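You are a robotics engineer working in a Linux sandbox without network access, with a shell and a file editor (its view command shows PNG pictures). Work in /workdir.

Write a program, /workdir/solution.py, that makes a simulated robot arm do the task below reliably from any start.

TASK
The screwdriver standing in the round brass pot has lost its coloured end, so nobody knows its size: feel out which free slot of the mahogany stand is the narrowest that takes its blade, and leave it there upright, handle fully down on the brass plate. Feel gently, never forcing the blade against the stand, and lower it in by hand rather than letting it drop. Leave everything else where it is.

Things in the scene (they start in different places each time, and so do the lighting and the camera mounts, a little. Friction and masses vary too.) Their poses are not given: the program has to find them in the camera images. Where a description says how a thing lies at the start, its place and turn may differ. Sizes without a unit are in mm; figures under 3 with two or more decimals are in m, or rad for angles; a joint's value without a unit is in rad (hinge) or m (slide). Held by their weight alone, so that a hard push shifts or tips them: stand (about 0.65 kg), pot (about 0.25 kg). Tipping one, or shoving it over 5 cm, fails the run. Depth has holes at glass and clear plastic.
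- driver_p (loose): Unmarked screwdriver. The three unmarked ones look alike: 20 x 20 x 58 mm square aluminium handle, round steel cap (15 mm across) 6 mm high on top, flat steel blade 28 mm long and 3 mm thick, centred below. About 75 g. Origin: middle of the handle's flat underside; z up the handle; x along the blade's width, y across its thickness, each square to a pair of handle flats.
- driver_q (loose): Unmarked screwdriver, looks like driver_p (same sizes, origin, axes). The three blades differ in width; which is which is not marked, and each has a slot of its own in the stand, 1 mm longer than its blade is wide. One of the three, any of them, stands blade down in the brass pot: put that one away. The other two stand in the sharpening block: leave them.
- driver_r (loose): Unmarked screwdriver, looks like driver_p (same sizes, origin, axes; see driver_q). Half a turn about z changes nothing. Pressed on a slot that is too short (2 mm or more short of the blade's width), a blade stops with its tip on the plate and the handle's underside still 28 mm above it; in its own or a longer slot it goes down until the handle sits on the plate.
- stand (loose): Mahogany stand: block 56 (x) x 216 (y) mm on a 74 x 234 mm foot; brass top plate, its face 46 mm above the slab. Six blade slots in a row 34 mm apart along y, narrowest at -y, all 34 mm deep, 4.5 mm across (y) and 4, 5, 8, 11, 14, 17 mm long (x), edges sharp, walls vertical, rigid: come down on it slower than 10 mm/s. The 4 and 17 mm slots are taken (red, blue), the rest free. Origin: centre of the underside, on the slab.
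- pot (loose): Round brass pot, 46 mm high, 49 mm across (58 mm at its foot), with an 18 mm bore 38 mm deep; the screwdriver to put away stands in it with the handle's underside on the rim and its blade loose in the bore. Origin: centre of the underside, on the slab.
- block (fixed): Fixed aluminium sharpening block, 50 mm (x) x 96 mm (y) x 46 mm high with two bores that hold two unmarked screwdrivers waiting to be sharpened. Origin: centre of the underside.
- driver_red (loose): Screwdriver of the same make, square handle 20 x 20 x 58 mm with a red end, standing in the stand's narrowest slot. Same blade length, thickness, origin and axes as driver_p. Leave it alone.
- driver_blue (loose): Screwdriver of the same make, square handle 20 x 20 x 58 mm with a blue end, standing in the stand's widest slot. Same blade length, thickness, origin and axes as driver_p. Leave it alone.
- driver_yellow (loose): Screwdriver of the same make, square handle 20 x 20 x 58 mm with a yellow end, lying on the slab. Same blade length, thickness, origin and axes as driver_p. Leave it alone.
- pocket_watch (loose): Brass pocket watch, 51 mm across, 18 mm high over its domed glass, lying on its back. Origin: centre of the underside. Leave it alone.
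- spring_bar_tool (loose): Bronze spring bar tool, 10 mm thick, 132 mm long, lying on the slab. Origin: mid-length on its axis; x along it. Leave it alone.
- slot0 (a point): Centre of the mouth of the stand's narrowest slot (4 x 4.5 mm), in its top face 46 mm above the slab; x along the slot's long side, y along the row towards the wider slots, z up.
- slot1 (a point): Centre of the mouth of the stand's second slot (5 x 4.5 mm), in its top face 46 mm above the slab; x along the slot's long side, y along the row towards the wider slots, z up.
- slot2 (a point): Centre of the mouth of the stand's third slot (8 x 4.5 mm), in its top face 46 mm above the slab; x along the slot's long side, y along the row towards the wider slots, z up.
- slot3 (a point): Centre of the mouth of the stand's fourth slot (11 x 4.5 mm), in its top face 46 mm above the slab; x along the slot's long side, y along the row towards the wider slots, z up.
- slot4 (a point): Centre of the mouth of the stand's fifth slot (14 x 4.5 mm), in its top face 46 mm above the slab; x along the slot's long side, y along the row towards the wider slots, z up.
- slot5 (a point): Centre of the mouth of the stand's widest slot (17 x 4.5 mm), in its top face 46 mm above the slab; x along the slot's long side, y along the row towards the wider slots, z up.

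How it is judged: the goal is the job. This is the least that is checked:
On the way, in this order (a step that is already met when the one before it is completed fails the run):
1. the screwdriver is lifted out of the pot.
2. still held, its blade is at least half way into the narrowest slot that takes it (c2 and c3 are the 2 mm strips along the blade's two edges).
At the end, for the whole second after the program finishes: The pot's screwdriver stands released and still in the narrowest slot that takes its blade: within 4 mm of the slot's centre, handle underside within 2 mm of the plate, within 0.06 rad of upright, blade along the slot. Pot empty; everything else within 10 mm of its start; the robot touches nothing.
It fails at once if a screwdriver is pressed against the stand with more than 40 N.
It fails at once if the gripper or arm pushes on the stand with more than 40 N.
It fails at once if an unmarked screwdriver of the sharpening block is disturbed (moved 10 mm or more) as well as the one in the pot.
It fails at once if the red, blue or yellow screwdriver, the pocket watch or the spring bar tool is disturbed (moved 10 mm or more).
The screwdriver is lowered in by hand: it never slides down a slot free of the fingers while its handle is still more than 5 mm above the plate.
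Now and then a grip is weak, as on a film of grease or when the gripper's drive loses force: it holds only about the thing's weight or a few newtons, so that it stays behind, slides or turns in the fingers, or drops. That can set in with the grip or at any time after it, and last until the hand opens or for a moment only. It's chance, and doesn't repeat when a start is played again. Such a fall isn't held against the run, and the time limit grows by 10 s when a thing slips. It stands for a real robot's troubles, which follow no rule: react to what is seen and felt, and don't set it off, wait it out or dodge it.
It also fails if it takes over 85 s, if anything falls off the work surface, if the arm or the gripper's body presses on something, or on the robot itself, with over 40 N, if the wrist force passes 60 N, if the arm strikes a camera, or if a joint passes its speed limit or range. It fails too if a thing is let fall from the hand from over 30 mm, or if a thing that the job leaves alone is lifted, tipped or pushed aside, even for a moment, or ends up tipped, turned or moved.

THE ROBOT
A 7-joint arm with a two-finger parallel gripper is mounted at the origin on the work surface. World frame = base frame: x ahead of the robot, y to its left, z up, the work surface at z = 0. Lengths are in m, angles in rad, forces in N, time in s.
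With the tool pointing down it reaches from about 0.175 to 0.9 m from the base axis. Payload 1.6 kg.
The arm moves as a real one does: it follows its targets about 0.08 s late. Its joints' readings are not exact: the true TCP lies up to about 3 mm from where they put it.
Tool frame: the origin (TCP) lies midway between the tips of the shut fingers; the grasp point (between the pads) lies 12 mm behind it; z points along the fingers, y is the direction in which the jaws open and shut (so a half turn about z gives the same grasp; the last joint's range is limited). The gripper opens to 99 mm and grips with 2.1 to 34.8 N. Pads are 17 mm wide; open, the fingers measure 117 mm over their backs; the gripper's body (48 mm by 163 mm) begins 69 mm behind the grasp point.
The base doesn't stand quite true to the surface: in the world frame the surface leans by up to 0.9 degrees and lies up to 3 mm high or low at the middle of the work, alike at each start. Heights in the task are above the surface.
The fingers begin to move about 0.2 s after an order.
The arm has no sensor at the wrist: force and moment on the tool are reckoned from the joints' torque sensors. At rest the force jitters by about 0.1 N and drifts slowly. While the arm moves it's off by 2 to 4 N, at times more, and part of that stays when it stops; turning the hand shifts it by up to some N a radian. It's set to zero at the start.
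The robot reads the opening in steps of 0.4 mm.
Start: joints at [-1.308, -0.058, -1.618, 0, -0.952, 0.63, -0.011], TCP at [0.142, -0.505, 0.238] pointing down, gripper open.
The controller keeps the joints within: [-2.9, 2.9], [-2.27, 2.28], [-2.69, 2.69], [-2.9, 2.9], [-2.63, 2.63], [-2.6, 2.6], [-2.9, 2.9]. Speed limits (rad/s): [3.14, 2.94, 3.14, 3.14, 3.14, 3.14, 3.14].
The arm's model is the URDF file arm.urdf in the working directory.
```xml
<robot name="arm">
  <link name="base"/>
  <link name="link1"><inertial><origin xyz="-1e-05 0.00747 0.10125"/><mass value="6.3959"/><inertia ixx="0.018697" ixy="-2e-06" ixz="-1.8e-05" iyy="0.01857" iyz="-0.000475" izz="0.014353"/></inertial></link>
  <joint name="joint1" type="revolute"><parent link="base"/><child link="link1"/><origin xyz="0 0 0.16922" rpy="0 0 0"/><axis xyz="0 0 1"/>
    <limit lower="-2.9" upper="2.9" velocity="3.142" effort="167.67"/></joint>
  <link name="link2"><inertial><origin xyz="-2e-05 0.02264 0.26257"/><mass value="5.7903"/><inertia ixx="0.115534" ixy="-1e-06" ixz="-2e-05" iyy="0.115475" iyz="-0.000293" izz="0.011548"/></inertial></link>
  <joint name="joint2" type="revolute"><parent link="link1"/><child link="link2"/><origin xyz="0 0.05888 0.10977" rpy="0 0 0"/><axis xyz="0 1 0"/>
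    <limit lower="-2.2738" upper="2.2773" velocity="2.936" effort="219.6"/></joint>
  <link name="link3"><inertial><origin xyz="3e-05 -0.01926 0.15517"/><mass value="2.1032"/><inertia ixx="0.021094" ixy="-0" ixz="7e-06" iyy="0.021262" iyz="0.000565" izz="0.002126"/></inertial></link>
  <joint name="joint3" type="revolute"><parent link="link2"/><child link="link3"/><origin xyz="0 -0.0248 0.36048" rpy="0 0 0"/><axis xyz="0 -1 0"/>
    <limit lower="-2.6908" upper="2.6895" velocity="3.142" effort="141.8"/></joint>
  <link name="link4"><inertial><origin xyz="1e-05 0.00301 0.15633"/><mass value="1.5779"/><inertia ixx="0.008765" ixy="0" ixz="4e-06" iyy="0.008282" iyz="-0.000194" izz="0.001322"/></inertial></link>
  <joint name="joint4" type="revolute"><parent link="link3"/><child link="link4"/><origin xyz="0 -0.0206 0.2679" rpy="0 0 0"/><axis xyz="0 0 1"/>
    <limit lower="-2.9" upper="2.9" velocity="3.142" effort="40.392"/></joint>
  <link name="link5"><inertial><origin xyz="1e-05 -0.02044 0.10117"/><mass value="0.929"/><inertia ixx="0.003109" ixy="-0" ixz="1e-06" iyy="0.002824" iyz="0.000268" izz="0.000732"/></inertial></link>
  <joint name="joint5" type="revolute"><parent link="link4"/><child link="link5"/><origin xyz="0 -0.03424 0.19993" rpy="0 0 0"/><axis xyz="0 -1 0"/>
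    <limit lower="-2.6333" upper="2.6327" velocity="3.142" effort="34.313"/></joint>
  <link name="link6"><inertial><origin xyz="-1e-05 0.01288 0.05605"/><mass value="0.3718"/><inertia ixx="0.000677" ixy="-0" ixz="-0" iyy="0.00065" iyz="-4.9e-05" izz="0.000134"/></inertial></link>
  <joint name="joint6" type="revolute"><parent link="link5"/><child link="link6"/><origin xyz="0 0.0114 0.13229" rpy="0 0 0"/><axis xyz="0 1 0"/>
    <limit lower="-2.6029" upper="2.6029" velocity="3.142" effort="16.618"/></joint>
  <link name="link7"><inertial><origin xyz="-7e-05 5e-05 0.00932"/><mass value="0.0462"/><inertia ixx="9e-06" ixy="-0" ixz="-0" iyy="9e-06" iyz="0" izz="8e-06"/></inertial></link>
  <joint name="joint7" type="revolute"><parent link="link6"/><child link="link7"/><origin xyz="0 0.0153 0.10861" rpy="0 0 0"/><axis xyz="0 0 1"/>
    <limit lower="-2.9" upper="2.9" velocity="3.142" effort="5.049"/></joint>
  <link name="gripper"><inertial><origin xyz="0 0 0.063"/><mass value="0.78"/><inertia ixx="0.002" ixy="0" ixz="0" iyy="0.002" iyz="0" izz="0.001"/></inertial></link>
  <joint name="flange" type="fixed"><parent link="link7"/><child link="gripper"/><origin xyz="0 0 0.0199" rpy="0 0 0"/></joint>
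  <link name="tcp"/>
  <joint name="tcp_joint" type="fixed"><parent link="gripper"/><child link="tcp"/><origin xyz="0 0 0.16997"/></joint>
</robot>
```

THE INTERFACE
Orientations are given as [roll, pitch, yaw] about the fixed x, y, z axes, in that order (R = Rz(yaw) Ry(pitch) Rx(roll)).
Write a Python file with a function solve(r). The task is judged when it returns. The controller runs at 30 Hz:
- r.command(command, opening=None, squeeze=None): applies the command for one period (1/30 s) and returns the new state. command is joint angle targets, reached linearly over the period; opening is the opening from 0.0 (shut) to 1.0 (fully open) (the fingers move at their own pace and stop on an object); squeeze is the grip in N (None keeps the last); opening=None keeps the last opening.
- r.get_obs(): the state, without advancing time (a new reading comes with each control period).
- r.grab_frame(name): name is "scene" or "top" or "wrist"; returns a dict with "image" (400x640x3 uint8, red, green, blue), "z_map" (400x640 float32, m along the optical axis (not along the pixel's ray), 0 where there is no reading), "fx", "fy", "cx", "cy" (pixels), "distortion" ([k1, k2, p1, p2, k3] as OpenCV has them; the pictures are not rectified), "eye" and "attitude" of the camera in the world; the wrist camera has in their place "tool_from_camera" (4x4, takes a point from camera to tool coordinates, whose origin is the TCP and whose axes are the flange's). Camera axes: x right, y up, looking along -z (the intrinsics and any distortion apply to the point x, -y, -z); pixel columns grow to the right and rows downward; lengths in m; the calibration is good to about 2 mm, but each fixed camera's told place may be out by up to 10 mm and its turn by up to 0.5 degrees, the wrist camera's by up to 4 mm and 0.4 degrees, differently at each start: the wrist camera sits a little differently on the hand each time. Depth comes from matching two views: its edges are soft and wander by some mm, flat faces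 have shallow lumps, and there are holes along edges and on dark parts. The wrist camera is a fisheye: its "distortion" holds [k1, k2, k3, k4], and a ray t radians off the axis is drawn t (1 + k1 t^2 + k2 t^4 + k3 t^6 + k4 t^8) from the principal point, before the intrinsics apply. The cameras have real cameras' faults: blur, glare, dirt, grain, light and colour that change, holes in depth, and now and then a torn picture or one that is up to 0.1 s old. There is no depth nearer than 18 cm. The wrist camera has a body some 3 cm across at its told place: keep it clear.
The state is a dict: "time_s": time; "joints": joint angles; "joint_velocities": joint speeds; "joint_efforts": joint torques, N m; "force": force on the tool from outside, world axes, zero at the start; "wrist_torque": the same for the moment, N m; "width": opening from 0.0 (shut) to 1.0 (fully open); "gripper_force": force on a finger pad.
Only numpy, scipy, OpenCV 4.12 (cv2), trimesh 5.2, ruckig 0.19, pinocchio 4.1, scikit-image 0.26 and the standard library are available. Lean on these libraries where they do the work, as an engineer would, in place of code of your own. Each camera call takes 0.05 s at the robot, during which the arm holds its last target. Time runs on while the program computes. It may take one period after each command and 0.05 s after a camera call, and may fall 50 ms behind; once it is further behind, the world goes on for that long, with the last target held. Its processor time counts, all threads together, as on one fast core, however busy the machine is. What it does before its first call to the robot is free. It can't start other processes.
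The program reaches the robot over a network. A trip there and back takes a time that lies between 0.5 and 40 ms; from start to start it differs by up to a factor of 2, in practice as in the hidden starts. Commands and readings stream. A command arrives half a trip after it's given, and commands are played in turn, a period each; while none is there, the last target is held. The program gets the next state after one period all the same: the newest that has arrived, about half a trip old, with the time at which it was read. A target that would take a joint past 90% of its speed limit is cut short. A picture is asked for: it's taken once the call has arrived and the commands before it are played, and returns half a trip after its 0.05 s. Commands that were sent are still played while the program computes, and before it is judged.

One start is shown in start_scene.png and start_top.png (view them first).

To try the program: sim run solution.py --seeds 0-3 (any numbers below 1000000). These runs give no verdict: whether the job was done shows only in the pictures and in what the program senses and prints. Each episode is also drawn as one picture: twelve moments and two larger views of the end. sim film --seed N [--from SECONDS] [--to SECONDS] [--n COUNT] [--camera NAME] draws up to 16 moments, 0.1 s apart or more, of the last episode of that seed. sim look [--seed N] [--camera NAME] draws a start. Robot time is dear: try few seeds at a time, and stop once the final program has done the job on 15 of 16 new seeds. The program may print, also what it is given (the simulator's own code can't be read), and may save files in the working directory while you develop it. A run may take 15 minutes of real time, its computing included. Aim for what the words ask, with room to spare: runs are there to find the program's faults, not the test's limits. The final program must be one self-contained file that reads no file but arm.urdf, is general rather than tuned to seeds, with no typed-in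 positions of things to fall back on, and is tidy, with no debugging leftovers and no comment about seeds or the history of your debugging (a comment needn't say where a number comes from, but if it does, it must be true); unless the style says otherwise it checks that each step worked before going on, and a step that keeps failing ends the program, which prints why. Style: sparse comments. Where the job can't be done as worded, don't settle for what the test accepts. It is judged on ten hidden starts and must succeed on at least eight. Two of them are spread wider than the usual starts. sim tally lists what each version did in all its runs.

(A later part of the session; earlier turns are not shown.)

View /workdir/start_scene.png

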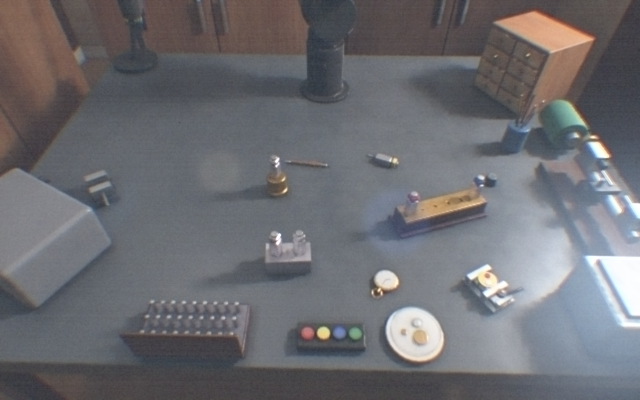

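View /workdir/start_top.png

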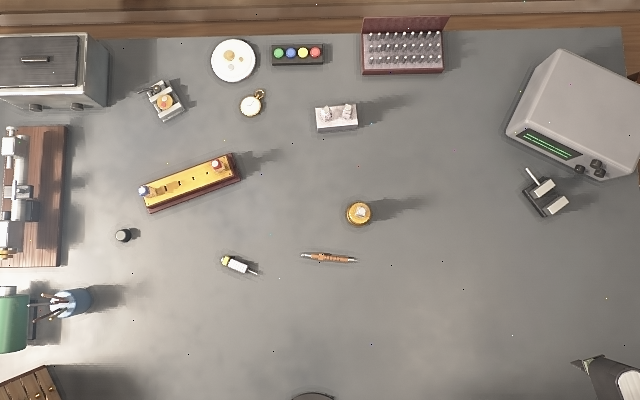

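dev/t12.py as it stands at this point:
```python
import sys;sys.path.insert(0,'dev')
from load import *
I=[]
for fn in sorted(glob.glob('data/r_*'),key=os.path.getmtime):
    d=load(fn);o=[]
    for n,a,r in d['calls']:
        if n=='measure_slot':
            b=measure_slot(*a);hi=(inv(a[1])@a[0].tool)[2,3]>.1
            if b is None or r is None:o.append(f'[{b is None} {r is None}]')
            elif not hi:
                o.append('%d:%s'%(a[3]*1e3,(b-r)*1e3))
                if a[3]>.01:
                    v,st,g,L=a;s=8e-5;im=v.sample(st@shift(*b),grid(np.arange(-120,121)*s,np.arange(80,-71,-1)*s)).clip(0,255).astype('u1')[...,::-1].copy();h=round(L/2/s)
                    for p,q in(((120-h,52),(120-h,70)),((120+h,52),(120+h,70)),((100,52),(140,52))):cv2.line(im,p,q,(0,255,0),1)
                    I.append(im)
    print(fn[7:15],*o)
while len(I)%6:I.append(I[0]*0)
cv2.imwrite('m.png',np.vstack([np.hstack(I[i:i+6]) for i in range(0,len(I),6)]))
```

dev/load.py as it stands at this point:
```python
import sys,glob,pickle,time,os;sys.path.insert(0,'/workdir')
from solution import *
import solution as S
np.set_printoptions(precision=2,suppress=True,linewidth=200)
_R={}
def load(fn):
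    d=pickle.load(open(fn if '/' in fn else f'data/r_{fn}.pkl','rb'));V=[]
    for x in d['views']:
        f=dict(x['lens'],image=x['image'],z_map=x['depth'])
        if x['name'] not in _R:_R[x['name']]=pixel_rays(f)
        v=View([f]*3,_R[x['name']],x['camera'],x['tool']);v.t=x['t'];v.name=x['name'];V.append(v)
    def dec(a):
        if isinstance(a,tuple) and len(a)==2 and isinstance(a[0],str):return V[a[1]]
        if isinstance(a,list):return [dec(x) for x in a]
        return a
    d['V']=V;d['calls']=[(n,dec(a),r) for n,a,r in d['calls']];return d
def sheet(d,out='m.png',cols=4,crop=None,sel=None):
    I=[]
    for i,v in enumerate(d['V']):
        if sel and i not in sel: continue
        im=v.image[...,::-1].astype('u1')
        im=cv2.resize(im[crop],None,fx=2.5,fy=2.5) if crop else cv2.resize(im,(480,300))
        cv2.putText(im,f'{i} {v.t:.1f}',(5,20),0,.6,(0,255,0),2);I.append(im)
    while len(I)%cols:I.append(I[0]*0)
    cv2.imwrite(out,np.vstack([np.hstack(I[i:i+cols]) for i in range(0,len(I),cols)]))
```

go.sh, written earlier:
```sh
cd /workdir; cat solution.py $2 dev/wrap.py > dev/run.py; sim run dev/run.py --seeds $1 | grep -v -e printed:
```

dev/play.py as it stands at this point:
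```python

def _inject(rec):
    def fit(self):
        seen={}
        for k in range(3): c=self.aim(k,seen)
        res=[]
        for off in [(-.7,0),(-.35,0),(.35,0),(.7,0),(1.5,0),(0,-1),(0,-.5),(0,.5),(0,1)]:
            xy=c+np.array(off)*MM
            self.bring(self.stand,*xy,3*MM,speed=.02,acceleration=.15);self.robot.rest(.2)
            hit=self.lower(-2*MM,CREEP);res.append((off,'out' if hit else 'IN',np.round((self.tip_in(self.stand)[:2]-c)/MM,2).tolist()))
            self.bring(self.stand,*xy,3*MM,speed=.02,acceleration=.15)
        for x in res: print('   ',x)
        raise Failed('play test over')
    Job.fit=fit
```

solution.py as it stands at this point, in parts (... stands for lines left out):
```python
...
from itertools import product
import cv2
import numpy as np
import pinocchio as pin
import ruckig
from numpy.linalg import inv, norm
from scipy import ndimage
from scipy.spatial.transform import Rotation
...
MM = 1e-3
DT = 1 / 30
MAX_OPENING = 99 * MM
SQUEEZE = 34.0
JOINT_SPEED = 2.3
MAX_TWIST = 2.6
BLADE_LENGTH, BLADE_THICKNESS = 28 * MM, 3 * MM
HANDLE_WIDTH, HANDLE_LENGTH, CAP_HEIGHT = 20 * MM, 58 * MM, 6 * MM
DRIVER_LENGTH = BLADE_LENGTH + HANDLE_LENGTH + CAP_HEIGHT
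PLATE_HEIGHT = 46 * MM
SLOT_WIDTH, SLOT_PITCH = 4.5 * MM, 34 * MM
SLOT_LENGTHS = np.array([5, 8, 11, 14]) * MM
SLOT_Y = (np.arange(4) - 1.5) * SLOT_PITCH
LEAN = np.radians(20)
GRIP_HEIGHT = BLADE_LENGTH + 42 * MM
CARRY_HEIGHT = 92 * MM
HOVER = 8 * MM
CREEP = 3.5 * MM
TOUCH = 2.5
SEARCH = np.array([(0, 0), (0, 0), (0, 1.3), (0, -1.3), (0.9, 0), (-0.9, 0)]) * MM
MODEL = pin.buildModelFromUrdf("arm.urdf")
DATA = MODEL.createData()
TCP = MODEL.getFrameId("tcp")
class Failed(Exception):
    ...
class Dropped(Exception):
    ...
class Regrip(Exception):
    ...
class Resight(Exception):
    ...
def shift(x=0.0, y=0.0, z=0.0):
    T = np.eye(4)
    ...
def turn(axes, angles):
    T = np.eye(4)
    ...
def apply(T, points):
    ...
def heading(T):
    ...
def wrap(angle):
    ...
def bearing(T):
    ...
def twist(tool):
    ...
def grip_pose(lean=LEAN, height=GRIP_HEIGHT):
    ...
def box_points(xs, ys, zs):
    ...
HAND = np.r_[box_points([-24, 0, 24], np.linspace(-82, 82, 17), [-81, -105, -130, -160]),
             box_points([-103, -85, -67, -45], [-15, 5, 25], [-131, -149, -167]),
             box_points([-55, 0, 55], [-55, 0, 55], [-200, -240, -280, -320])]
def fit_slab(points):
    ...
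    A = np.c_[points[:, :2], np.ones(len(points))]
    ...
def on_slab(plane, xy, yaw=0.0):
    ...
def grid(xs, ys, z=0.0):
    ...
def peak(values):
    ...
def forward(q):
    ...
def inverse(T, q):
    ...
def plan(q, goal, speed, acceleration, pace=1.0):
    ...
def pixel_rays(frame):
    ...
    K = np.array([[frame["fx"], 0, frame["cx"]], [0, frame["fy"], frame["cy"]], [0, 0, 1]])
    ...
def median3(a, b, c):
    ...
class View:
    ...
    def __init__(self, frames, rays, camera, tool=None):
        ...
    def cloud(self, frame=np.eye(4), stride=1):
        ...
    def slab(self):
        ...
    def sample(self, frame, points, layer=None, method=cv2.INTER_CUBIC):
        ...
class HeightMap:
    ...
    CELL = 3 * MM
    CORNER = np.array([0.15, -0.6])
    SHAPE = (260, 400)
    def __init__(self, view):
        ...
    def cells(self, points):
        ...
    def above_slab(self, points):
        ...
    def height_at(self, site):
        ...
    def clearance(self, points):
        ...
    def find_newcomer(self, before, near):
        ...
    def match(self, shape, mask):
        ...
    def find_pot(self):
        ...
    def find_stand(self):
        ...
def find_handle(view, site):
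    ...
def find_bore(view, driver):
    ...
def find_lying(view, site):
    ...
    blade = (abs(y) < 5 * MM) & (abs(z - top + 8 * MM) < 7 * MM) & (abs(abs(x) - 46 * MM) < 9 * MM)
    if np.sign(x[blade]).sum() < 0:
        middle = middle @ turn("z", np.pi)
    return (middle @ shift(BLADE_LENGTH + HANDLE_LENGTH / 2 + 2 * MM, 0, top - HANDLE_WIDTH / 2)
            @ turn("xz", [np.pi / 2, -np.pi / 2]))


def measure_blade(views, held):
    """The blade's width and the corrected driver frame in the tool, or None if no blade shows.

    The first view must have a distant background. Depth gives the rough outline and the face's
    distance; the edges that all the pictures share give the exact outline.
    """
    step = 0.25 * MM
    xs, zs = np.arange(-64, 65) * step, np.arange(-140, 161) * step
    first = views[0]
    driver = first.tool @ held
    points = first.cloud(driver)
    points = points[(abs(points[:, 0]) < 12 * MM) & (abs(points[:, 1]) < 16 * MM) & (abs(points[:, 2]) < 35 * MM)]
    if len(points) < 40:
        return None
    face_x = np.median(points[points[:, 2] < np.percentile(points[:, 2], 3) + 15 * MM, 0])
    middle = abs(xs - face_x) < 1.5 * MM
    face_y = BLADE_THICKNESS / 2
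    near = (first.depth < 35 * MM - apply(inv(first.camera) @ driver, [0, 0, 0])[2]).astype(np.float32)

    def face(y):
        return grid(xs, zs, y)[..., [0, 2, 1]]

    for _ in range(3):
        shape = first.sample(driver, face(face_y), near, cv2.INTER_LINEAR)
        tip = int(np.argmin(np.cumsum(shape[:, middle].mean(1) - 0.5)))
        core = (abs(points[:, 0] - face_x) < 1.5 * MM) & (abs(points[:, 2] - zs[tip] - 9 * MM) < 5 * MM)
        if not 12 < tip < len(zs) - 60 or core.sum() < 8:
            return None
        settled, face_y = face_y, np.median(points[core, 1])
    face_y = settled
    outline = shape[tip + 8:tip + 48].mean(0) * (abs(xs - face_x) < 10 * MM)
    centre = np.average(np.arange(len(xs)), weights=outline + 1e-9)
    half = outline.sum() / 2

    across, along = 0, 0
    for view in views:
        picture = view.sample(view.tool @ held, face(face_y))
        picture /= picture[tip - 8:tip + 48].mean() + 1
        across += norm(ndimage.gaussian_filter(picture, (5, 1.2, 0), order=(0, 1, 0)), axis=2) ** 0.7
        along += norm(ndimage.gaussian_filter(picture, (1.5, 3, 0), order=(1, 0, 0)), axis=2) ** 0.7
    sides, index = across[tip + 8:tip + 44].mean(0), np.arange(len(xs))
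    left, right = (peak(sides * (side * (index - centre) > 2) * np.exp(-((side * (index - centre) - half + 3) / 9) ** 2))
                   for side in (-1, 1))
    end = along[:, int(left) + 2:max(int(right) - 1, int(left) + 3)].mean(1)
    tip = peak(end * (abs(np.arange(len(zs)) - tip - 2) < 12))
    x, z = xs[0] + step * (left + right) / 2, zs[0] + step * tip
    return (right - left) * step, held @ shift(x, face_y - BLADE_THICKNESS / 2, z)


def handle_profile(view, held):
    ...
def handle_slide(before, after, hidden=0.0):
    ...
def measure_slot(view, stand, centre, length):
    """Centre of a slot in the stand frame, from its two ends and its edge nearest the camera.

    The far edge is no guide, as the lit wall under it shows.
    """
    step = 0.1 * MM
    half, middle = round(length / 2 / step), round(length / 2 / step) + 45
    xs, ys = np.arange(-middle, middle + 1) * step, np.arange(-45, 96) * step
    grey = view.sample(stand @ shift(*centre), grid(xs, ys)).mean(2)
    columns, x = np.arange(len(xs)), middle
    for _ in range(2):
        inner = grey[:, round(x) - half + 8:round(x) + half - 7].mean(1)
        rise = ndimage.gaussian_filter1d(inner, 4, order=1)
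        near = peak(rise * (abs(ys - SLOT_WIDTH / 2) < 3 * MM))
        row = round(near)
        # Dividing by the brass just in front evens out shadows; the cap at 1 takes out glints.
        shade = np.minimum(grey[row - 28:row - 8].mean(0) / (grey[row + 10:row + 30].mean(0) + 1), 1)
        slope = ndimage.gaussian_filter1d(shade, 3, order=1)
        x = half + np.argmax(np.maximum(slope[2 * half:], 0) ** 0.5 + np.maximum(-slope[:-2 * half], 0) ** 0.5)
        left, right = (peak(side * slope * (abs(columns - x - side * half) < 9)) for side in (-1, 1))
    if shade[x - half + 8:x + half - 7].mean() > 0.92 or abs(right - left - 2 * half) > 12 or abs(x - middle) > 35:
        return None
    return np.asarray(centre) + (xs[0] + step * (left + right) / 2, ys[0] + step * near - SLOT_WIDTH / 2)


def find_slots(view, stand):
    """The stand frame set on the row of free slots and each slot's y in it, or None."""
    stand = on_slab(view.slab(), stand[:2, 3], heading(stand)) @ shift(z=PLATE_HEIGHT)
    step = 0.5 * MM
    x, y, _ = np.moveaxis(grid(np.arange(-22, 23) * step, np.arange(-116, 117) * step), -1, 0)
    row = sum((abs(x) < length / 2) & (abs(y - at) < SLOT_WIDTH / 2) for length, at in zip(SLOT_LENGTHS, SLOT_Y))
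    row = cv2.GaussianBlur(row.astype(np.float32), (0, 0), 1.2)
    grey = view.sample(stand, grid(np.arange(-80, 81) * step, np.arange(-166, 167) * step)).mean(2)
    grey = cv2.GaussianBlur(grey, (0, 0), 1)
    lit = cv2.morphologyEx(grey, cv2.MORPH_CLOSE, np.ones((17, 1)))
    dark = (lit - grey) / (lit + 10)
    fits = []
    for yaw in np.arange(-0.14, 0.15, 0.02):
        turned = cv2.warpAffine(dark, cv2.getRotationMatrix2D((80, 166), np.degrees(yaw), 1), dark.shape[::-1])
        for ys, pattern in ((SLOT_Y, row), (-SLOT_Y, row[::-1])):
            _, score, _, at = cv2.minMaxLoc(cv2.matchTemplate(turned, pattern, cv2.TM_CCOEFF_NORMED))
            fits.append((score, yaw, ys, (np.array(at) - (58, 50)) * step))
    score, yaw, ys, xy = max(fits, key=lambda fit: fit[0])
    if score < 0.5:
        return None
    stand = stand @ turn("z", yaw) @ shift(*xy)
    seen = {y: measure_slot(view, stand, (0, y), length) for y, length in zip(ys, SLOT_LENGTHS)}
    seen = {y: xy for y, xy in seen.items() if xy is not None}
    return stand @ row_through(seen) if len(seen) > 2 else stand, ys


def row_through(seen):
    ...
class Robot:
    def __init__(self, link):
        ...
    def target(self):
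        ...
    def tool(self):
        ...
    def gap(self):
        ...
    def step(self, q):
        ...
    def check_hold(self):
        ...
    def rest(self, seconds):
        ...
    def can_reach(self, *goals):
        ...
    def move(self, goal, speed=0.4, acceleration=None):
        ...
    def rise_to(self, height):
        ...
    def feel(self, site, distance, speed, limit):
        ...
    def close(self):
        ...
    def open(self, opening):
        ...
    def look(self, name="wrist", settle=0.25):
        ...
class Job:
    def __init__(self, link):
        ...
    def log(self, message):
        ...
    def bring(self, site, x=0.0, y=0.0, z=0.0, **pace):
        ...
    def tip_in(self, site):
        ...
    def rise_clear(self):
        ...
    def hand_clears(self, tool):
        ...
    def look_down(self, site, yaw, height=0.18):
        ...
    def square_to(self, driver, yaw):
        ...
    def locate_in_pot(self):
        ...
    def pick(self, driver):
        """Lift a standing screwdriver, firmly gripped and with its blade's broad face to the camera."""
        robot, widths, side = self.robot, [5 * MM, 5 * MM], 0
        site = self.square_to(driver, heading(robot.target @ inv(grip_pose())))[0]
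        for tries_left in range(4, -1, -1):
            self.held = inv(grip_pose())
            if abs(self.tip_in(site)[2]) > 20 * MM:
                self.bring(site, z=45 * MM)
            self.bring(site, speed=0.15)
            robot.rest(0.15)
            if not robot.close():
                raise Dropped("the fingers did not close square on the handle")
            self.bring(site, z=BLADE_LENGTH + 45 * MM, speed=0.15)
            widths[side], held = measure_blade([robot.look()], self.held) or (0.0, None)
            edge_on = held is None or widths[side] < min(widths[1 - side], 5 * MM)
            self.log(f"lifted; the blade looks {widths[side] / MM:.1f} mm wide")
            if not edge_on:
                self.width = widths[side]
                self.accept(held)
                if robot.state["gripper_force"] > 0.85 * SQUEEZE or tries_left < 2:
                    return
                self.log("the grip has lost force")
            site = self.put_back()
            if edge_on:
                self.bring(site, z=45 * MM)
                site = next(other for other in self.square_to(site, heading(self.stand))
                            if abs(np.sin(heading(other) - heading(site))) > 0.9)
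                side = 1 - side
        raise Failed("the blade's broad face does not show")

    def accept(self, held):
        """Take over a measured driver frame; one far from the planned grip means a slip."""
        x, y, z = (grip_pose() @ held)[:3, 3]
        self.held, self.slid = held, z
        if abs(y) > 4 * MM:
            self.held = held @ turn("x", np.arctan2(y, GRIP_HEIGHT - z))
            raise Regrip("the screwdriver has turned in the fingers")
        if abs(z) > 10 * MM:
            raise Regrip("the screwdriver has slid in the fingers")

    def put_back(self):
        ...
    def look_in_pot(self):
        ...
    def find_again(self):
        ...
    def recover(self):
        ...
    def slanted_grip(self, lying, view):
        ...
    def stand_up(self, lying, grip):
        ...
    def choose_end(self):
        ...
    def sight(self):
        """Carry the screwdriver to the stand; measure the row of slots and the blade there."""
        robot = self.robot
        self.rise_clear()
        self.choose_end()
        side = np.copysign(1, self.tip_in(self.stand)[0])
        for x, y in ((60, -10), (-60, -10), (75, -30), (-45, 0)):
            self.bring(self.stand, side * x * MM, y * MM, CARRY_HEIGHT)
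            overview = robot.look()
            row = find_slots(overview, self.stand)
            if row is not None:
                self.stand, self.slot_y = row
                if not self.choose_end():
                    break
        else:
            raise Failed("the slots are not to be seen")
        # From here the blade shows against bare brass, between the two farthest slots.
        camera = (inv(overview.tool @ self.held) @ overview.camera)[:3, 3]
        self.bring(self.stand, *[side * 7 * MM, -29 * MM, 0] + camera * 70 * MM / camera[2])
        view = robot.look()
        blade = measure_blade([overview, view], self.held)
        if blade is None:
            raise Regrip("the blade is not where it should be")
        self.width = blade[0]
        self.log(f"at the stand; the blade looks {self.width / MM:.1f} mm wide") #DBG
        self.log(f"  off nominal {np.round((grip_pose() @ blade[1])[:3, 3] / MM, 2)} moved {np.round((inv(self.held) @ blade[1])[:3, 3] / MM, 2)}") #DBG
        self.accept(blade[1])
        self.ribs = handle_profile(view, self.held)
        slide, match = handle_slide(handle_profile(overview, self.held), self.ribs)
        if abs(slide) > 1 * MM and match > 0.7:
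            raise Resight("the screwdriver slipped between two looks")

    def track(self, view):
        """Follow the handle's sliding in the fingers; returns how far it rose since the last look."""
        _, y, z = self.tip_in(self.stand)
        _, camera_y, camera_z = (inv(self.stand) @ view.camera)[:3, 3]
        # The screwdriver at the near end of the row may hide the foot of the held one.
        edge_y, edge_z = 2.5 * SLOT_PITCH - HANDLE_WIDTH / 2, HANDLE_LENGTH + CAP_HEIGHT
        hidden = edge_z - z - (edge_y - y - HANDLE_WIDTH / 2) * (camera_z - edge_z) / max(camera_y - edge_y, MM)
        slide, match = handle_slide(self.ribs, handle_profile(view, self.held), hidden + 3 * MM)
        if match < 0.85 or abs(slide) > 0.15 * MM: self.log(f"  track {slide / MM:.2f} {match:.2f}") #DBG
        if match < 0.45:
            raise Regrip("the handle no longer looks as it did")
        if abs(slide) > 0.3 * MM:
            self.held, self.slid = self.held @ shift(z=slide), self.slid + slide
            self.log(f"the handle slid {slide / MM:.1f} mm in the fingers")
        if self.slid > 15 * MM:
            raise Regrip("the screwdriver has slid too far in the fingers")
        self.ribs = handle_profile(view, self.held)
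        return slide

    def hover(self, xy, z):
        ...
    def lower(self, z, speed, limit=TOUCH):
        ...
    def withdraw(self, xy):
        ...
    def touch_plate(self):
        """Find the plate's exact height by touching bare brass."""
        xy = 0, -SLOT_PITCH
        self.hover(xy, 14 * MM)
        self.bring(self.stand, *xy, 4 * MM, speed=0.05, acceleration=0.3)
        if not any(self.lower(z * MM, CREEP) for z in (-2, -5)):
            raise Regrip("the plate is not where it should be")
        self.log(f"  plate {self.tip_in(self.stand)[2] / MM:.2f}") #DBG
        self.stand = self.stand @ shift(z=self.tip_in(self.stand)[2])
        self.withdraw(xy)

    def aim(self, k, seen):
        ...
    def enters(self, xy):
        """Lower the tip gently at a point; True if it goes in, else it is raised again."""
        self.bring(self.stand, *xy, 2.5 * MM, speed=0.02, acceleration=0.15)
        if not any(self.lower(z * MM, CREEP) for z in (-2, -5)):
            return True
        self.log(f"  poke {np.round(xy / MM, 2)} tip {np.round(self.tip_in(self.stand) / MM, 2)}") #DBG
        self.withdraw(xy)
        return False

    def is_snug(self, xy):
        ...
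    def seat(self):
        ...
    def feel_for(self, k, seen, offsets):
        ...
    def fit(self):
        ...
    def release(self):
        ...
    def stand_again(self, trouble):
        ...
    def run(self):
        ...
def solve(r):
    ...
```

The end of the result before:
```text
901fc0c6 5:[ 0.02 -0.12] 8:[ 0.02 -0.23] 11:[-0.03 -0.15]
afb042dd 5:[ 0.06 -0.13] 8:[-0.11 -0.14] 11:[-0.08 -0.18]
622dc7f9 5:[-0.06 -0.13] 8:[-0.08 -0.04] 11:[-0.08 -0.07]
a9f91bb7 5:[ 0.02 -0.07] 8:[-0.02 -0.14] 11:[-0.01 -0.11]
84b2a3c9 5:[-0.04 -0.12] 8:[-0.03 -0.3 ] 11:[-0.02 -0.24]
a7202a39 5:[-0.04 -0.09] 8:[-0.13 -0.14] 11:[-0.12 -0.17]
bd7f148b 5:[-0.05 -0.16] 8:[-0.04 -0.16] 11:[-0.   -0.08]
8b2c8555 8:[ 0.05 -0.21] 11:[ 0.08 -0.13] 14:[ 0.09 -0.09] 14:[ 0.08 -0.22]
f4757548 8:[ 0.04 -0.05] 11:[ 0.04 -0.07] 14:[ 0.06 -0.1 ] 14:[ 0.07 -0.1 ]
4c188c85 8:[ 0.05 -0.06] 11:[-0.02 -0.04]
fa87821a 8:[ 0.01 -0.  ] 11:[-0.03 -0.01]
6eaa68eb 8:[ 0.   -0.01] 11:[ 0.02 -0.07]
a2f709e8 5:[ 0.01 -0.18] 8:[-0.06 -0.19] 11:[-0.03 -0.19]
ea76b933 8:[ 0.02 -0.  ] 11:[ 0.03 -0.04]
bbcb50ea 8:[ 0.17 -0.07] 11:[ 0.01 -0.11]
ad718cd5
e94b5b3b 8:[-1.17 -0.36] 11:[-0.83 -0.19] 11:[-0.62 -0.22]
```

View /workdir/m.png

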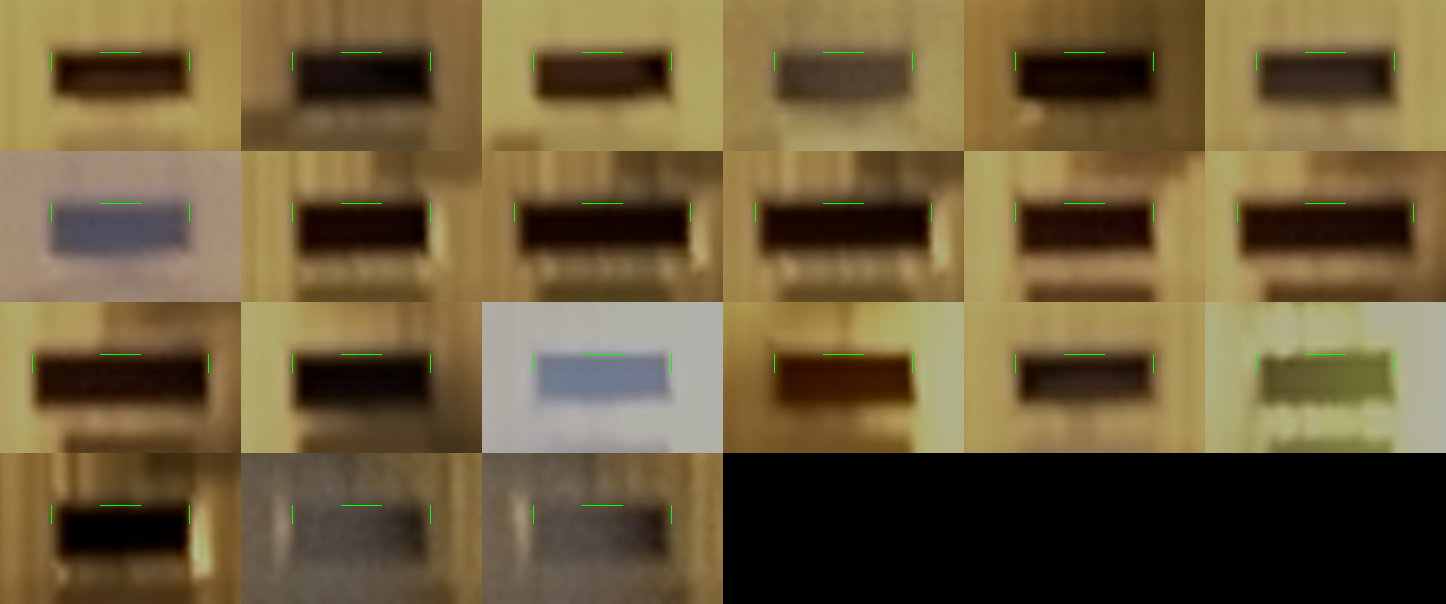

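```bash
cd /workdir; python - <<'E'
s=open('solution.py').read()
a='''    return np.asarray(centre) + (xs[0] + step * (left + right) / 2, ys[0] + step * near - SLOT_WIDTH / 2)
'''
assert a in s
s=s.replace(a,'''    # Light bleeds over the near edge as it does over the ends, whose true distance is known.
    near += np.clip(half - (right - left) / 2, 0, 4)
'''+a)
open('solution.py','w').write(s)
E
python dev/t12.py
cat > dev/play.py <<'E'

def _inject(rec):
    def fit(self):
        for off in [(-1,0),(1,0),(0,-1.2),(0,1.2),(0,-.8),(0,.8)]:
            c=self.aim(2,{});xy=c+np.array(off)*MM
            self.bring(self.stand,*xy,2.5*MM,speed=.02,acceleration=.15)
            hit=self.lower(-2*MM,CREEP);print('     ',off,'out' if hit else 'IN',np.round((self.tip_in(self.stand)-[*c,0])/MM,2).tolist())
            self.withdraw(xy)
        raise Failed('play test over')
    Job.fit=fit
E
bash dev/go.sh 6,16,17 dev/play.py | grep -v -e drawn -e aim
```

```text
901fc0c6 5:[ 0.02 -0.02] 8:[ 0.02 -0.15] 11:[-0.03  0.  ]
afb042dd 5:[0.06 0.01] 8:[-0.11 -0.14] 11:[-0.08 -0.16]
622dc7f9 5:[-0.06 -0.04] 8:[-0.08  0.  ] 11:[-0.08  0.06]
a9f91bb7 5:[ 0.02 -0.04] 8:[-0.02 -0.05] 11:[-0.01 -0.  ]
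84b2a3c9 5:[-0.04 -0.09] 8:[-0.03 -0.29] 11:[-0.02 -0.11]
a7202a39 5:[-0.04 -0.09] 8:[-0.13 -0.14] 11:[-0.12 -0.07]
bd7f148b 5:[-0.05 -0.16] 8:[-0.04 -0.06] 11:[-0.   -0.08]
8b2c8555 8:[0.05 0.18] 11:[0.08 0.22] 14:[0.09 0.17] 14:[0.08 0.07]
f4757548 8:[0.04 0.16] 11:[0.04 0.16] 14:[0.06 0.07] 14:[0.07 0.03]
4c188c85 8:[ 0.05 -0.03] 11:[-0.02  0.03]
fa87821a 8:[0.01 0.2 ] 11:[-0.03  0.24]
6eaa68eb 8:[0.   0.13] 11:[ 0.02 -0.06]
a2f709e8 5:[ 0.01 -0.15] 8:[-0.06 -0.07] 11:[-0.03  0.04]
ea76b933 8:[0.02 0.24] 11:[0.03 0.18]
bbcb50ea 8:[0.17 0.17] 11:[0.01 0.12]
ad718cd5
e94b5b3b 8:[-1.17 -0.05] 11:[-0.83  0.12] 11:[-0.62  0.07]
seed 6: ran (50.78 s, 0.33 s of it while the program computed)
  peaks (forces smoothed over 0.04 s; joint_speed as a share of its limit): {'wrist_N': 4.67, 'joint_speed': 0.7}
    tag e94b5b3b
      7.8 s  lifted; the blade looks 2.8 mm wide
     15.7 s  lifted; the blade looks 10.4 mm wide
     20.1 s  at the stand; the blade looks 10.5 mm wide
     20.1 s    off nominal [ 0.34  0.08 -2.44] moved [-0.01 -0.21 -0.69]
     25.1 s    plate -2.32
          (-1, 0) IN [-0.82, -0.02, -2.11]
          (1, 0) IN [0.48, 0.02, -2.01]
          (0, -1.2) out [-0.14, -1.35, -0.22]
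          (0, 1.2) IN [0.02, 1.07, -2.0]
          (0, -0.8) IN [0.04, -0.8, -2.07]
          (0, 0.8) IN [0.06, 0.8, -2.07]
    Stopped: play test over.
seed 16: ran (48.93 s, 0.29 s of it while the program computed)
  peaks (forces smoothed over 0.04 s; joint_speed as a share of its limit): {'wrist_N': 4.12, 'joint_speed': 0.69}
    tag 8b2c8555
      8.1 s  lifted; the blade looks 3.5 mm wide
     16.0 s  lifted; the blade looks 10.3 mm wide
     20.1 s  at the stand; the blade looks 10.1 mm wide
     20.1 s    off nominal [-0.77  0.15 -0.44] moved [0.02 0.12 0.08]
     21.9 s    track 0.13 0.85
     23.8 s    plate 0.73
          (-1, 0) out [-1.08, -0.09, -0.42]
          (1, 0) IN [0.94, 0.01, -2.04]
          (0, -1.2) out [-0.12, -1.39, -0.21]
          (0, 1.2) IN [0.04, 1.12, -2.05]
          (0, -0.8) IN [0.05, -0.75, -2.1]
          (0, 0.8) IN [0.04, 0.82, -2.06]
    Stopped: play test over.
seed 17: ran (42.52 s, 0.32 s of it while the program computed)
  peaks (forces smoothed over 0.04 s; joint_speed as a share of its limit): {'wrist_N': 2.8, 'joint_speed': 0.7}
    tag 04b0d2db
      8.0 s  lifted; the blade looks 10.3 mm wide
     12.8 s  at the stand; the blade looks 9.9 mm wide
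     12.8 s    off nominal [0.12 3.04 0.43] moved [0.03 0.14 4.33]
     16.8 s    plate -0.51
          (-1, 0) IN [-0.64, -0.06, -2.17]
          (1, 0) IN [0.7, 0.04, -1.98]
          (0, -1.2) out [-0.09, -1.34, -0.35]
          (0, 1.2) IN [0.06, 1.11, -2.04]
          (0, -0.8) IN [0.02, -0.72, -2.09]
          (0, 0.8) IN [0.03, 0.8, -2.05]
    Stopped: play test over.
3 run
```

```bash
cd /workdir; sed -i 's/self.bring(self.stand, \*xy, 4 \* MM, speed=0.05, acceleration=0.3)/self.bring(self.stand, *xy, 4.5 * MM, speed=0.05, acceleration=0.3)/' solution.py
python - <<'E'
s=open('solution.py').read()
a='''        if not any(self.lower(z * MM, CREEP) for z in (-2, -5)):
            raise Regrip("the plate'''
assert a in s
s=s.replace(a,a.replace('(-2, -5)','(-2, -5, -8)'))
open('solution.py','w').write(s)
E
cat > dev/paths.py <<'E'

def _inject(rec):
    g=globals();mb=g['measure_blade']
    def fake(*a):
        r=mb(*a)
        return (7.3e-3,r[1]) if r and r[0]>6e-3 and rec.tag=='901fc0c6' else r
    g['measure_blade']=fake
    ff=Job.feel_for;n=[0]
    def feel_for(self,k,seen,offsets):
        if rec.tag=='a9f91bb7' and k==2 and not n[0]: n[0]=1;print('INJECT miss');return None
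        return ff(self,k,seen,offsets)
    Job.feel_for=feel_for
    weak=[False];si=Job.sight
    def sight(self):
        weak[0]=rec.tag in('afb042dd','622dc7f9') and not n[0];n[0]+=weak[0];si(self)
    Job.sight=sight
    cmd=rec.command
    def command(q,**k):
        if k['opening']>0: weak[0]=False
        if weak[0]:k['squeeze']=2.1
        return cmd(q,**k)
    rec.command=command
E
bash dev/go.sh 10-13 dev/paths.py | grep -v -e drawn
```

```text
seed 10: ran (55.63 s, 0.42 s of it while the program computed)
  peaks (forces smoothed over 0.04 s; joint_speed as a share of its limit): {'wrist_N': 3.21, 'joint_speed': 0.7}
    tag 901fc0c6
      7.8 s  lifted; the blade looks 7.3 mm wide
     11.8 s  at the stand; the blade looks 7.3 mm wide
     11.8 s    off nominal [ 0.38  0.8  -0.46] moved [-0.02  0.17  0.33]
     15.8 s    plate 0.22
     17.6 s    aim 0 [  0. -51.] [ -0.47 -50.88]
     19.3 s    poke [ -0.47 -50.88] tip [-4.200e-01 -5.089e+01  2.000e-02]
     19.7 s  the 5 mm slot refuses the blade
     21.3 s    aim 1 [ -0.47 -16.88] [ -0.45 -16.53]
     23.1 s    poke [ -0.45 -16.53] tip [ -0.32 -16.67  -0.37]
     24.9 s    aim 1 [ -0.45 -16.71] [ -0.45 -16.52]
     26.7 s    poke [ -0.45 -16.52] tip [ -0.37 -16.54  -0.38]
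     28.7 s    poke [ -0.45 -15.22] tip [ -0.42 -15.15  -0.19]
     30.7 s    poke [ -0.45 -17.82] tip [ -0.4  -17.87  -0.17]
     32.7 s    poke [  0.45 -16.52] tip [  0.54 -16.45  -0.42]
     34.7 s    poke [ -1.35 -16.52] tip [ -1.46 -16.34  -0.26]
     35.1 s  the 8 mm slot refuses the blade
     36.6 s    aim 2 [-0.43 17.3 ] [-0.34 17.84]
     42.6 s    poke [ 1.76 17.84] tip [ 1.79 17.89 -0.68]
     44.7 s    poke [-2.44 17.84] tip [-2.41 17.89 -0.6 ]
     48.6 s  the 11 mm slot takes the blade
     52.8 s    seat tip [ -0.27  17.74 -28.1 ] met True F [ 0.3 -1.2  2.6]
     54.3 s  released; its top stands 63.8 mm over the plate
seed 11: ran (70.58 s, 0.41 s of it while the program computed)
  peaks (forces smoothed over 0.04 s; joint_speed as a share of its limit): {'wrist_N': 6.41, 'joint_speed': 0.69}
    tag a9f91bb7
      8.0 s  lifted; the blade looks 8.2 mm wide
     11.6 s  at the stand; the blade looks 10.2 mm wide
     11.6 s    off nominal [-0.72  1.75 -1.21] moved [0.96 0.07 0.11]
     16.9 s    plate -2.22
     18.7 s    aim 0 [  0. -51.] [ -0.75 -52.2 ]
     20.4 s    poke [ -0.75 -52.2 ] tip [-6.700e-01 -5.227e+01  5.000e-02]
     20.8 s  the 5 mm slot refuses the blade
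     22.4 s    aim 1 [ -0.75 -18.2 ] [ -0.65 -18.17]
     24.2 s    poke [ -0.65 -18.17] tip [ -0.52 -18.26  -0.38]
     24.6 s  the 8 mm slot refuses the blade
    INJECT miss
     24.6 s  the 11 mm slot refuses the blade
     26.4 s    aim 3 [-0.44 49.82] None
     34.0 s  the blade is loose in the 14 mm slot
     45.4 s  lifted; the blade looks 8.5 mm wide
     49.1 s  at the stand; the blade looks 10.4 mm wide
     49.1 s    off nominal [-0.64  1.71 -1.22] moved [0.88 0.04 0.2 ]
     54.3 s    plate -2.14
     56.1 s    aim 1 [  0. -17.] [ -0.47 -18.09]
     57.9 s    poke [ -0.47 -18.09] tip [ -0.38 -18.15  -0.32]
     58.3 s  the 8 mm slot refuses the blade
     59.9 s    aim 2 [-0.47 15.91] [-0.37 16.4 ]
     63.5 s  the 11 mm slot takes the blade
     67.7 s    seat tip [ -0.43  16.3  -28.08] met True F [-2.9 -0.6  5.9]
     69.2 s  released; its top stands 64.8 mm over the plate
seed 12: ran (37.87 s, 0.38 s of it while the program computed)
  peaks (forces smoothed over 0.04 s; joint_speed as a share of its limit): {'wrist_N': 3.6, 'joint_speed': 0.69}
    tag afb042dd
      8.3 s  lifted; the blade looks 10.1 mm wide
     13.0 s  at the stand; the blade looks 10.2 mm wide
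     13.0 s    off nominal [ 1.08  2.92 -0.07] moved [ 0.17 -0.01 -0.16]
     17.2 s    plate -0.72
     19.5 s    aim 0 [ 0. 51.] None
     21.4 s    poke [ 0. 51.] tip [-0.19 50.85 -0.65]
     21.8 s  the 5 mm slot refuses the blade
     23.4 s    track -0.07 0.74
     23.4 s    aim 1 [ 0. 17.] [ 0.92 16.4 ]
     25.2 s    poke [ 0.92 16.4 ] tip [ 0.89 16.44 -0.49]
     25.6 s  the 8 mm slot refuses the blade
     27.2 s    aim 2 [  0.92 -17.6 ] [  0.91 -17.74]
     30.8 s  the 11 mm slot takes the blade
     35.0 s    seat tip [  0.87 -17.83 -28.07] met True F [-1.  -2.5  2.3]
     36.5 s  released; its top stands 64.3 mm over the plate
seed 13: ran (44.44 s, 0.4 s of it while the program computed)
  peaks (forces smoothed over 0.04 s; joint_speed as a share of its limit): {'wrist_N': 5.82, 'joint_speed': 0.7}
    tag 622dc7f9
      8.0 s  lifted; the blade looks 3.7 mm wide
     15.8 s  lifted; the blade looks 10.2 mm wide
     19.8 s  at the stand; the blade looks 10.1 mm wide
     19.8 s    off nominal [ 0.24 -1.17 -1.83] moved [0.01 0.16 0.46]
     23.9 s    plate 0.12
     26.1 s    aim 0 [ 0. 51.] None
     28.0 s    poke [ 0. 51.] tip [-0.06 50.82 -0.56]
     28.3 s  the 5 mm slot refuses the blade
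     29.9 s    track -0.11 0.74
     29.9 s    aim 1 [ 0. 17.] [ 0.38 16.82]
     31.8 s    poke [ 0.38 16.82] tip [ 0.28 16.71 -0.58]
     32.2 s  the 8 mm slot refuses the blade
     33.8 s    aim 2 [  0.38 -17.18] [  0.5  -17.32]
     37.4 s  the 11 mm slot takes the blade
     41.6 s    seat tip [  0.44 -17.41 -28.  ] met True F [-0.3 -1.9  2.8]
     43.1 s  released; its top stands 64.5 mm over the plate
4 run
```

```bash
cd /workdir; python - <<'E'
s=open('solution.py').read()
def rep(a,b):
    global s
    assert s.count(a)==1,(s.count(a),a)
    s=s.replace(a,b)
rep('''        if match < 0.45:
            raise Regrip("the handle no longer looks as it did")
''','''        if match < 0.55:
            slide = 0.0  # washed out by glare; the force has to do
''')
rep('''        self.ribs = handle_profile(view, self.held)
        return slide''','''        if hidden < BLADE_LENGTH or slide:
            self.ribs = handle_profile(view, self.held)
        return slide''')
rep('''        if abs(slide) > 0.3 * MM:
            self.held, self.slid = self.held @ shift(z=slide), self.slid + slide
''','''        if slide:
            self.held, self.slid = self.held @ shift(z=slide), self.slid + slide
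''')
rep('''        if match < 0.55:
            slide = 0.0  # washed out by glare; the force has to do
''','''        # Where glare spoils the match, the force alone has to do.
        if match < 0.55 or abs(slide) < 0.35 * MM:
            slide = 0.0
''')
rep("robot, widths, side = self.robot, [5 * MM, 5 * MM], 0","robot, widths, side = self.robot, [np.inf, np.inf], 0")
rep("min(widths[1 - side], 5 * MM)","min(widths[1 - side], 5.5 * MM)")
rep('''        x, y, z = (grip_pose() @ held)[:3, 3]
        self.held, self.slid = held, z
        if abs(y) > 4 * MM:''','''        _, y, z = (grip_pose() @ held)[:3, 3]
        turned = abs((inv(self.held) @ held)[1, 3]) > tolerance
        self.held, self.slid = held, z
        if turned:''')
rep("def accept(self, held):","def accept(self, held, tolerance):")
rep("one far from the planned grip means a slip","one far from what was expected means a slip")
rep("self.accept(held)","self.accept(held, 6.5 * MM)")
rep("self.accept(blade[1])","self.accept(blade[1], 3 * MM)")
rep("if abs(z) > 10 * MM:","if abs(z) > 12 * MM:")
open('solution.py','w').write(s)
E
cat > dev/t13.py <<'E'
import sys;sys.path.insert(0,'dev')
from load import *
mm=cv2.minMaxLoc;sc=[]
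def spy(x):
    r=mm(x);sc.append(r[1]);return r
cv2.minMaxLoc=spy
def resize_blade(v,held,k):
    C=inv(v.camera)@v.tool@held;L=v.lens
    def px(p):
        x,y,z=apply(C,p);r=np.hypot(x,y);t=np.arctan2(r,-z);return L['cx']+L['fx']*x*t/r,L['cy']-L['fy']*y*t/r
    u0,v0=px([0,.0015,0]);hw=abs(px([.005,.0015,0])[0]-u0);v1=int(px([0,.0015,.017])[1]);u=np.arange(640.)
    src=np.interp(u,[0,u0-40,u0-hw*k,u0+hw*k,u0+40,639],[0,u0-40,u0-hw,u0+hw,u0+40,639]) if k>1 else np.interp(u,[0,u0-40,u0-hw*k,u0-hw*k+3,u0+hw*k-3,u0+hw*k,u0+40,639],[0,u0-40,u0-hw,u0-hw+3,u0+hw-3,u0+hw,u0+40,639])
    X,Y=np.meshgrid(u,np.arange(400.));X[:v1]=src;X=X.astype('f4');Y=Y.astype('f4')
    f=dict(L,image=cv2.remap(v.image,X,Y,cv2.INTER_LINEAR),z_map=cv2.remap(v.depth,X,Y,cv2.INTER_NEAREST));return View([f]*3,v.rays,v.camera,v.tool)
for fn in sorted(glob.glob('data/r_*'),key=os.path.getmtime):
    d=load(fn);m=HeightMap(d['V'][0]);r=np.hypot(*np.mgrid[-14:15,-14:15])*m.CELL
    t=(PLATE_HEIGHT*(r<.025)+.055*(r<.011),r<.04);a,xy=m.match(*t);H=m.heights.copy();i,j=m.cells(np.array([[*xy,0]]))[0];m.heights[i-15:i+15,j-15:j+15]=0;b,xy2=m.match(*t);m.heights=H
    s='pot %.1f next %.1f %s'%(a*1e3,b*1e3,xy2)
    c=[c for c in d['calls'] if c[0]=='find_slots'][0];sc.clear();find_slots(*c[1]);s+=' slots %.2f/%.2f'%(max(sc[::2]),max(sc[1::2]))
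    C=[c for c in d['calls'] if c[0]=='measure_blade' and len(c[1][0])==2]
    for c in C[:1]:
        h=measure_blade(*c[1])[1]
        for k in(.4,.7,1.3):
            b=measure_blade([resize_blade(v,h,k) for v in c[1][0]],c[1][1]);s+=' | %.0f: '%(k*10)+('None' if b is None else '%.1f %s'%(b[0]*1e3,(inv(h)@b[1])[:3,3]*1e3))
    print(fn[7:15],s)
E
python dev/t13.py
```

```text
84b2a3c9 pot 14.3 next 22.9 [ 0.53 -0.54] slots 0.98/0.68 | 4: 4.7 [ 0.11 -1.12 -1.48] | 7: 7.5 [ 0.01 -0.08 -0.1 ] | 13: 13.4 [-0.02  0.04  0.05]
a7202a39 pot 18.4 next 23.2 [0.51 0.14] slots 0.97/0.68 | 4: 4.3 [ 0.06 -1.78 -2.41] | 7: 7.2 [0.   0.02 0.02] | 13: 13.2 [-0.   -0.02 -0.03]
bd7f148b pot 13.1 next 23.3 [ 0.53 -0.56] slots 0.96/0.70 | 4: 4.6 [ 0.07 -1.84 -2.49] | 7: 7.4 [ 0.   -0.1  -0.13] | 13: 13.3 [-0.03  0.05  0.05]
f4757548 pot 13.0 next 23.2 [ 0.54 -0.54] slots 0.71/0.98 | 4: 4.3 [ 0.05 -0.95 -1.31] | 7: 7.1 [ 0.01 -0.05 -0.09] | 13: 13.1 [0.01 0.05 0.06]
4c188c85 pot 14.5 next 23.0 [ 0.54 -0.56] slots 0.70/0.98 | 4: 4.3 [ 0.06 -1.19 -1.58] | 7: 7.1 [-0.   -0.12 -0.15] | 13: 13.1 [-0.01  0.01  0.02]
fa87821a pot 17.0 next 23.4 [ 0.54 -0.54] slots 0.74/0.90 | 4: 4.4 [ 0.11 -2.03 -2.7 ] | 7: 7.2 [ 0.01 -0.09 -0.13] | 13: 13.1 [-0.    0.06  0.08]
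6eaa68eb pot 13.6 next 23.0 [ 0.52 -0.54] slots 0.70/0.96 | 4: 4.1 [ 0.07 -0.8  -1.06] | 7: 7.0 [-0.01 -0.09 -0.14] | 13: 13.0 [ 0.03 -0.06 -0.1 ]
a2f709e8 pot 11.9 next 23.4 [ 0.54 -0.55] slots 0.94/0.72 | 4: 5.0 [ 0.02 -0.67 -0.85] | 7: 7.7 [0.   0.01 0.03] | 13: 13.5 [-0.01  0.05  0.05]
ea76b933 pot 17.5 next 23.3 [ 0.54 -0.55] slots 0.74/0.90 | 4: 4.0 [ 0.02 -1.53 -2.02] | 7: 6.9 [ 0.01 -0.09 -0.09] | 13: 13.0 [ 0.01 -0.03 -0.04]
bbcb50ea pot 15.4 next 23.5 [ 0.53 -0.54] slots 0.69/0.98 | 4: 4.4 [ 0.1  -0.98 -1.35] | 7: 7.3 [ 0.01 -0.04 -0.04] | 13: 13.2 [-0.  0. -0.]
Traceback (most recent call last):
  File "/workdir/dev/t13.py", line 19, in <module>
    c=[c for c in d['calls'] if c[0]=='find_slots'][0];sc.clear();find_slots(*c[1]);s+=' slots %.2f/%.2f'%(max(sc[::2]),max(sc[1::2]))
      ~~~~~~~~~~~~~~~~~~~~~~~~~~~~~~~~~~~~~~~~~~~~~^^^
IndexError: list index out of range
```

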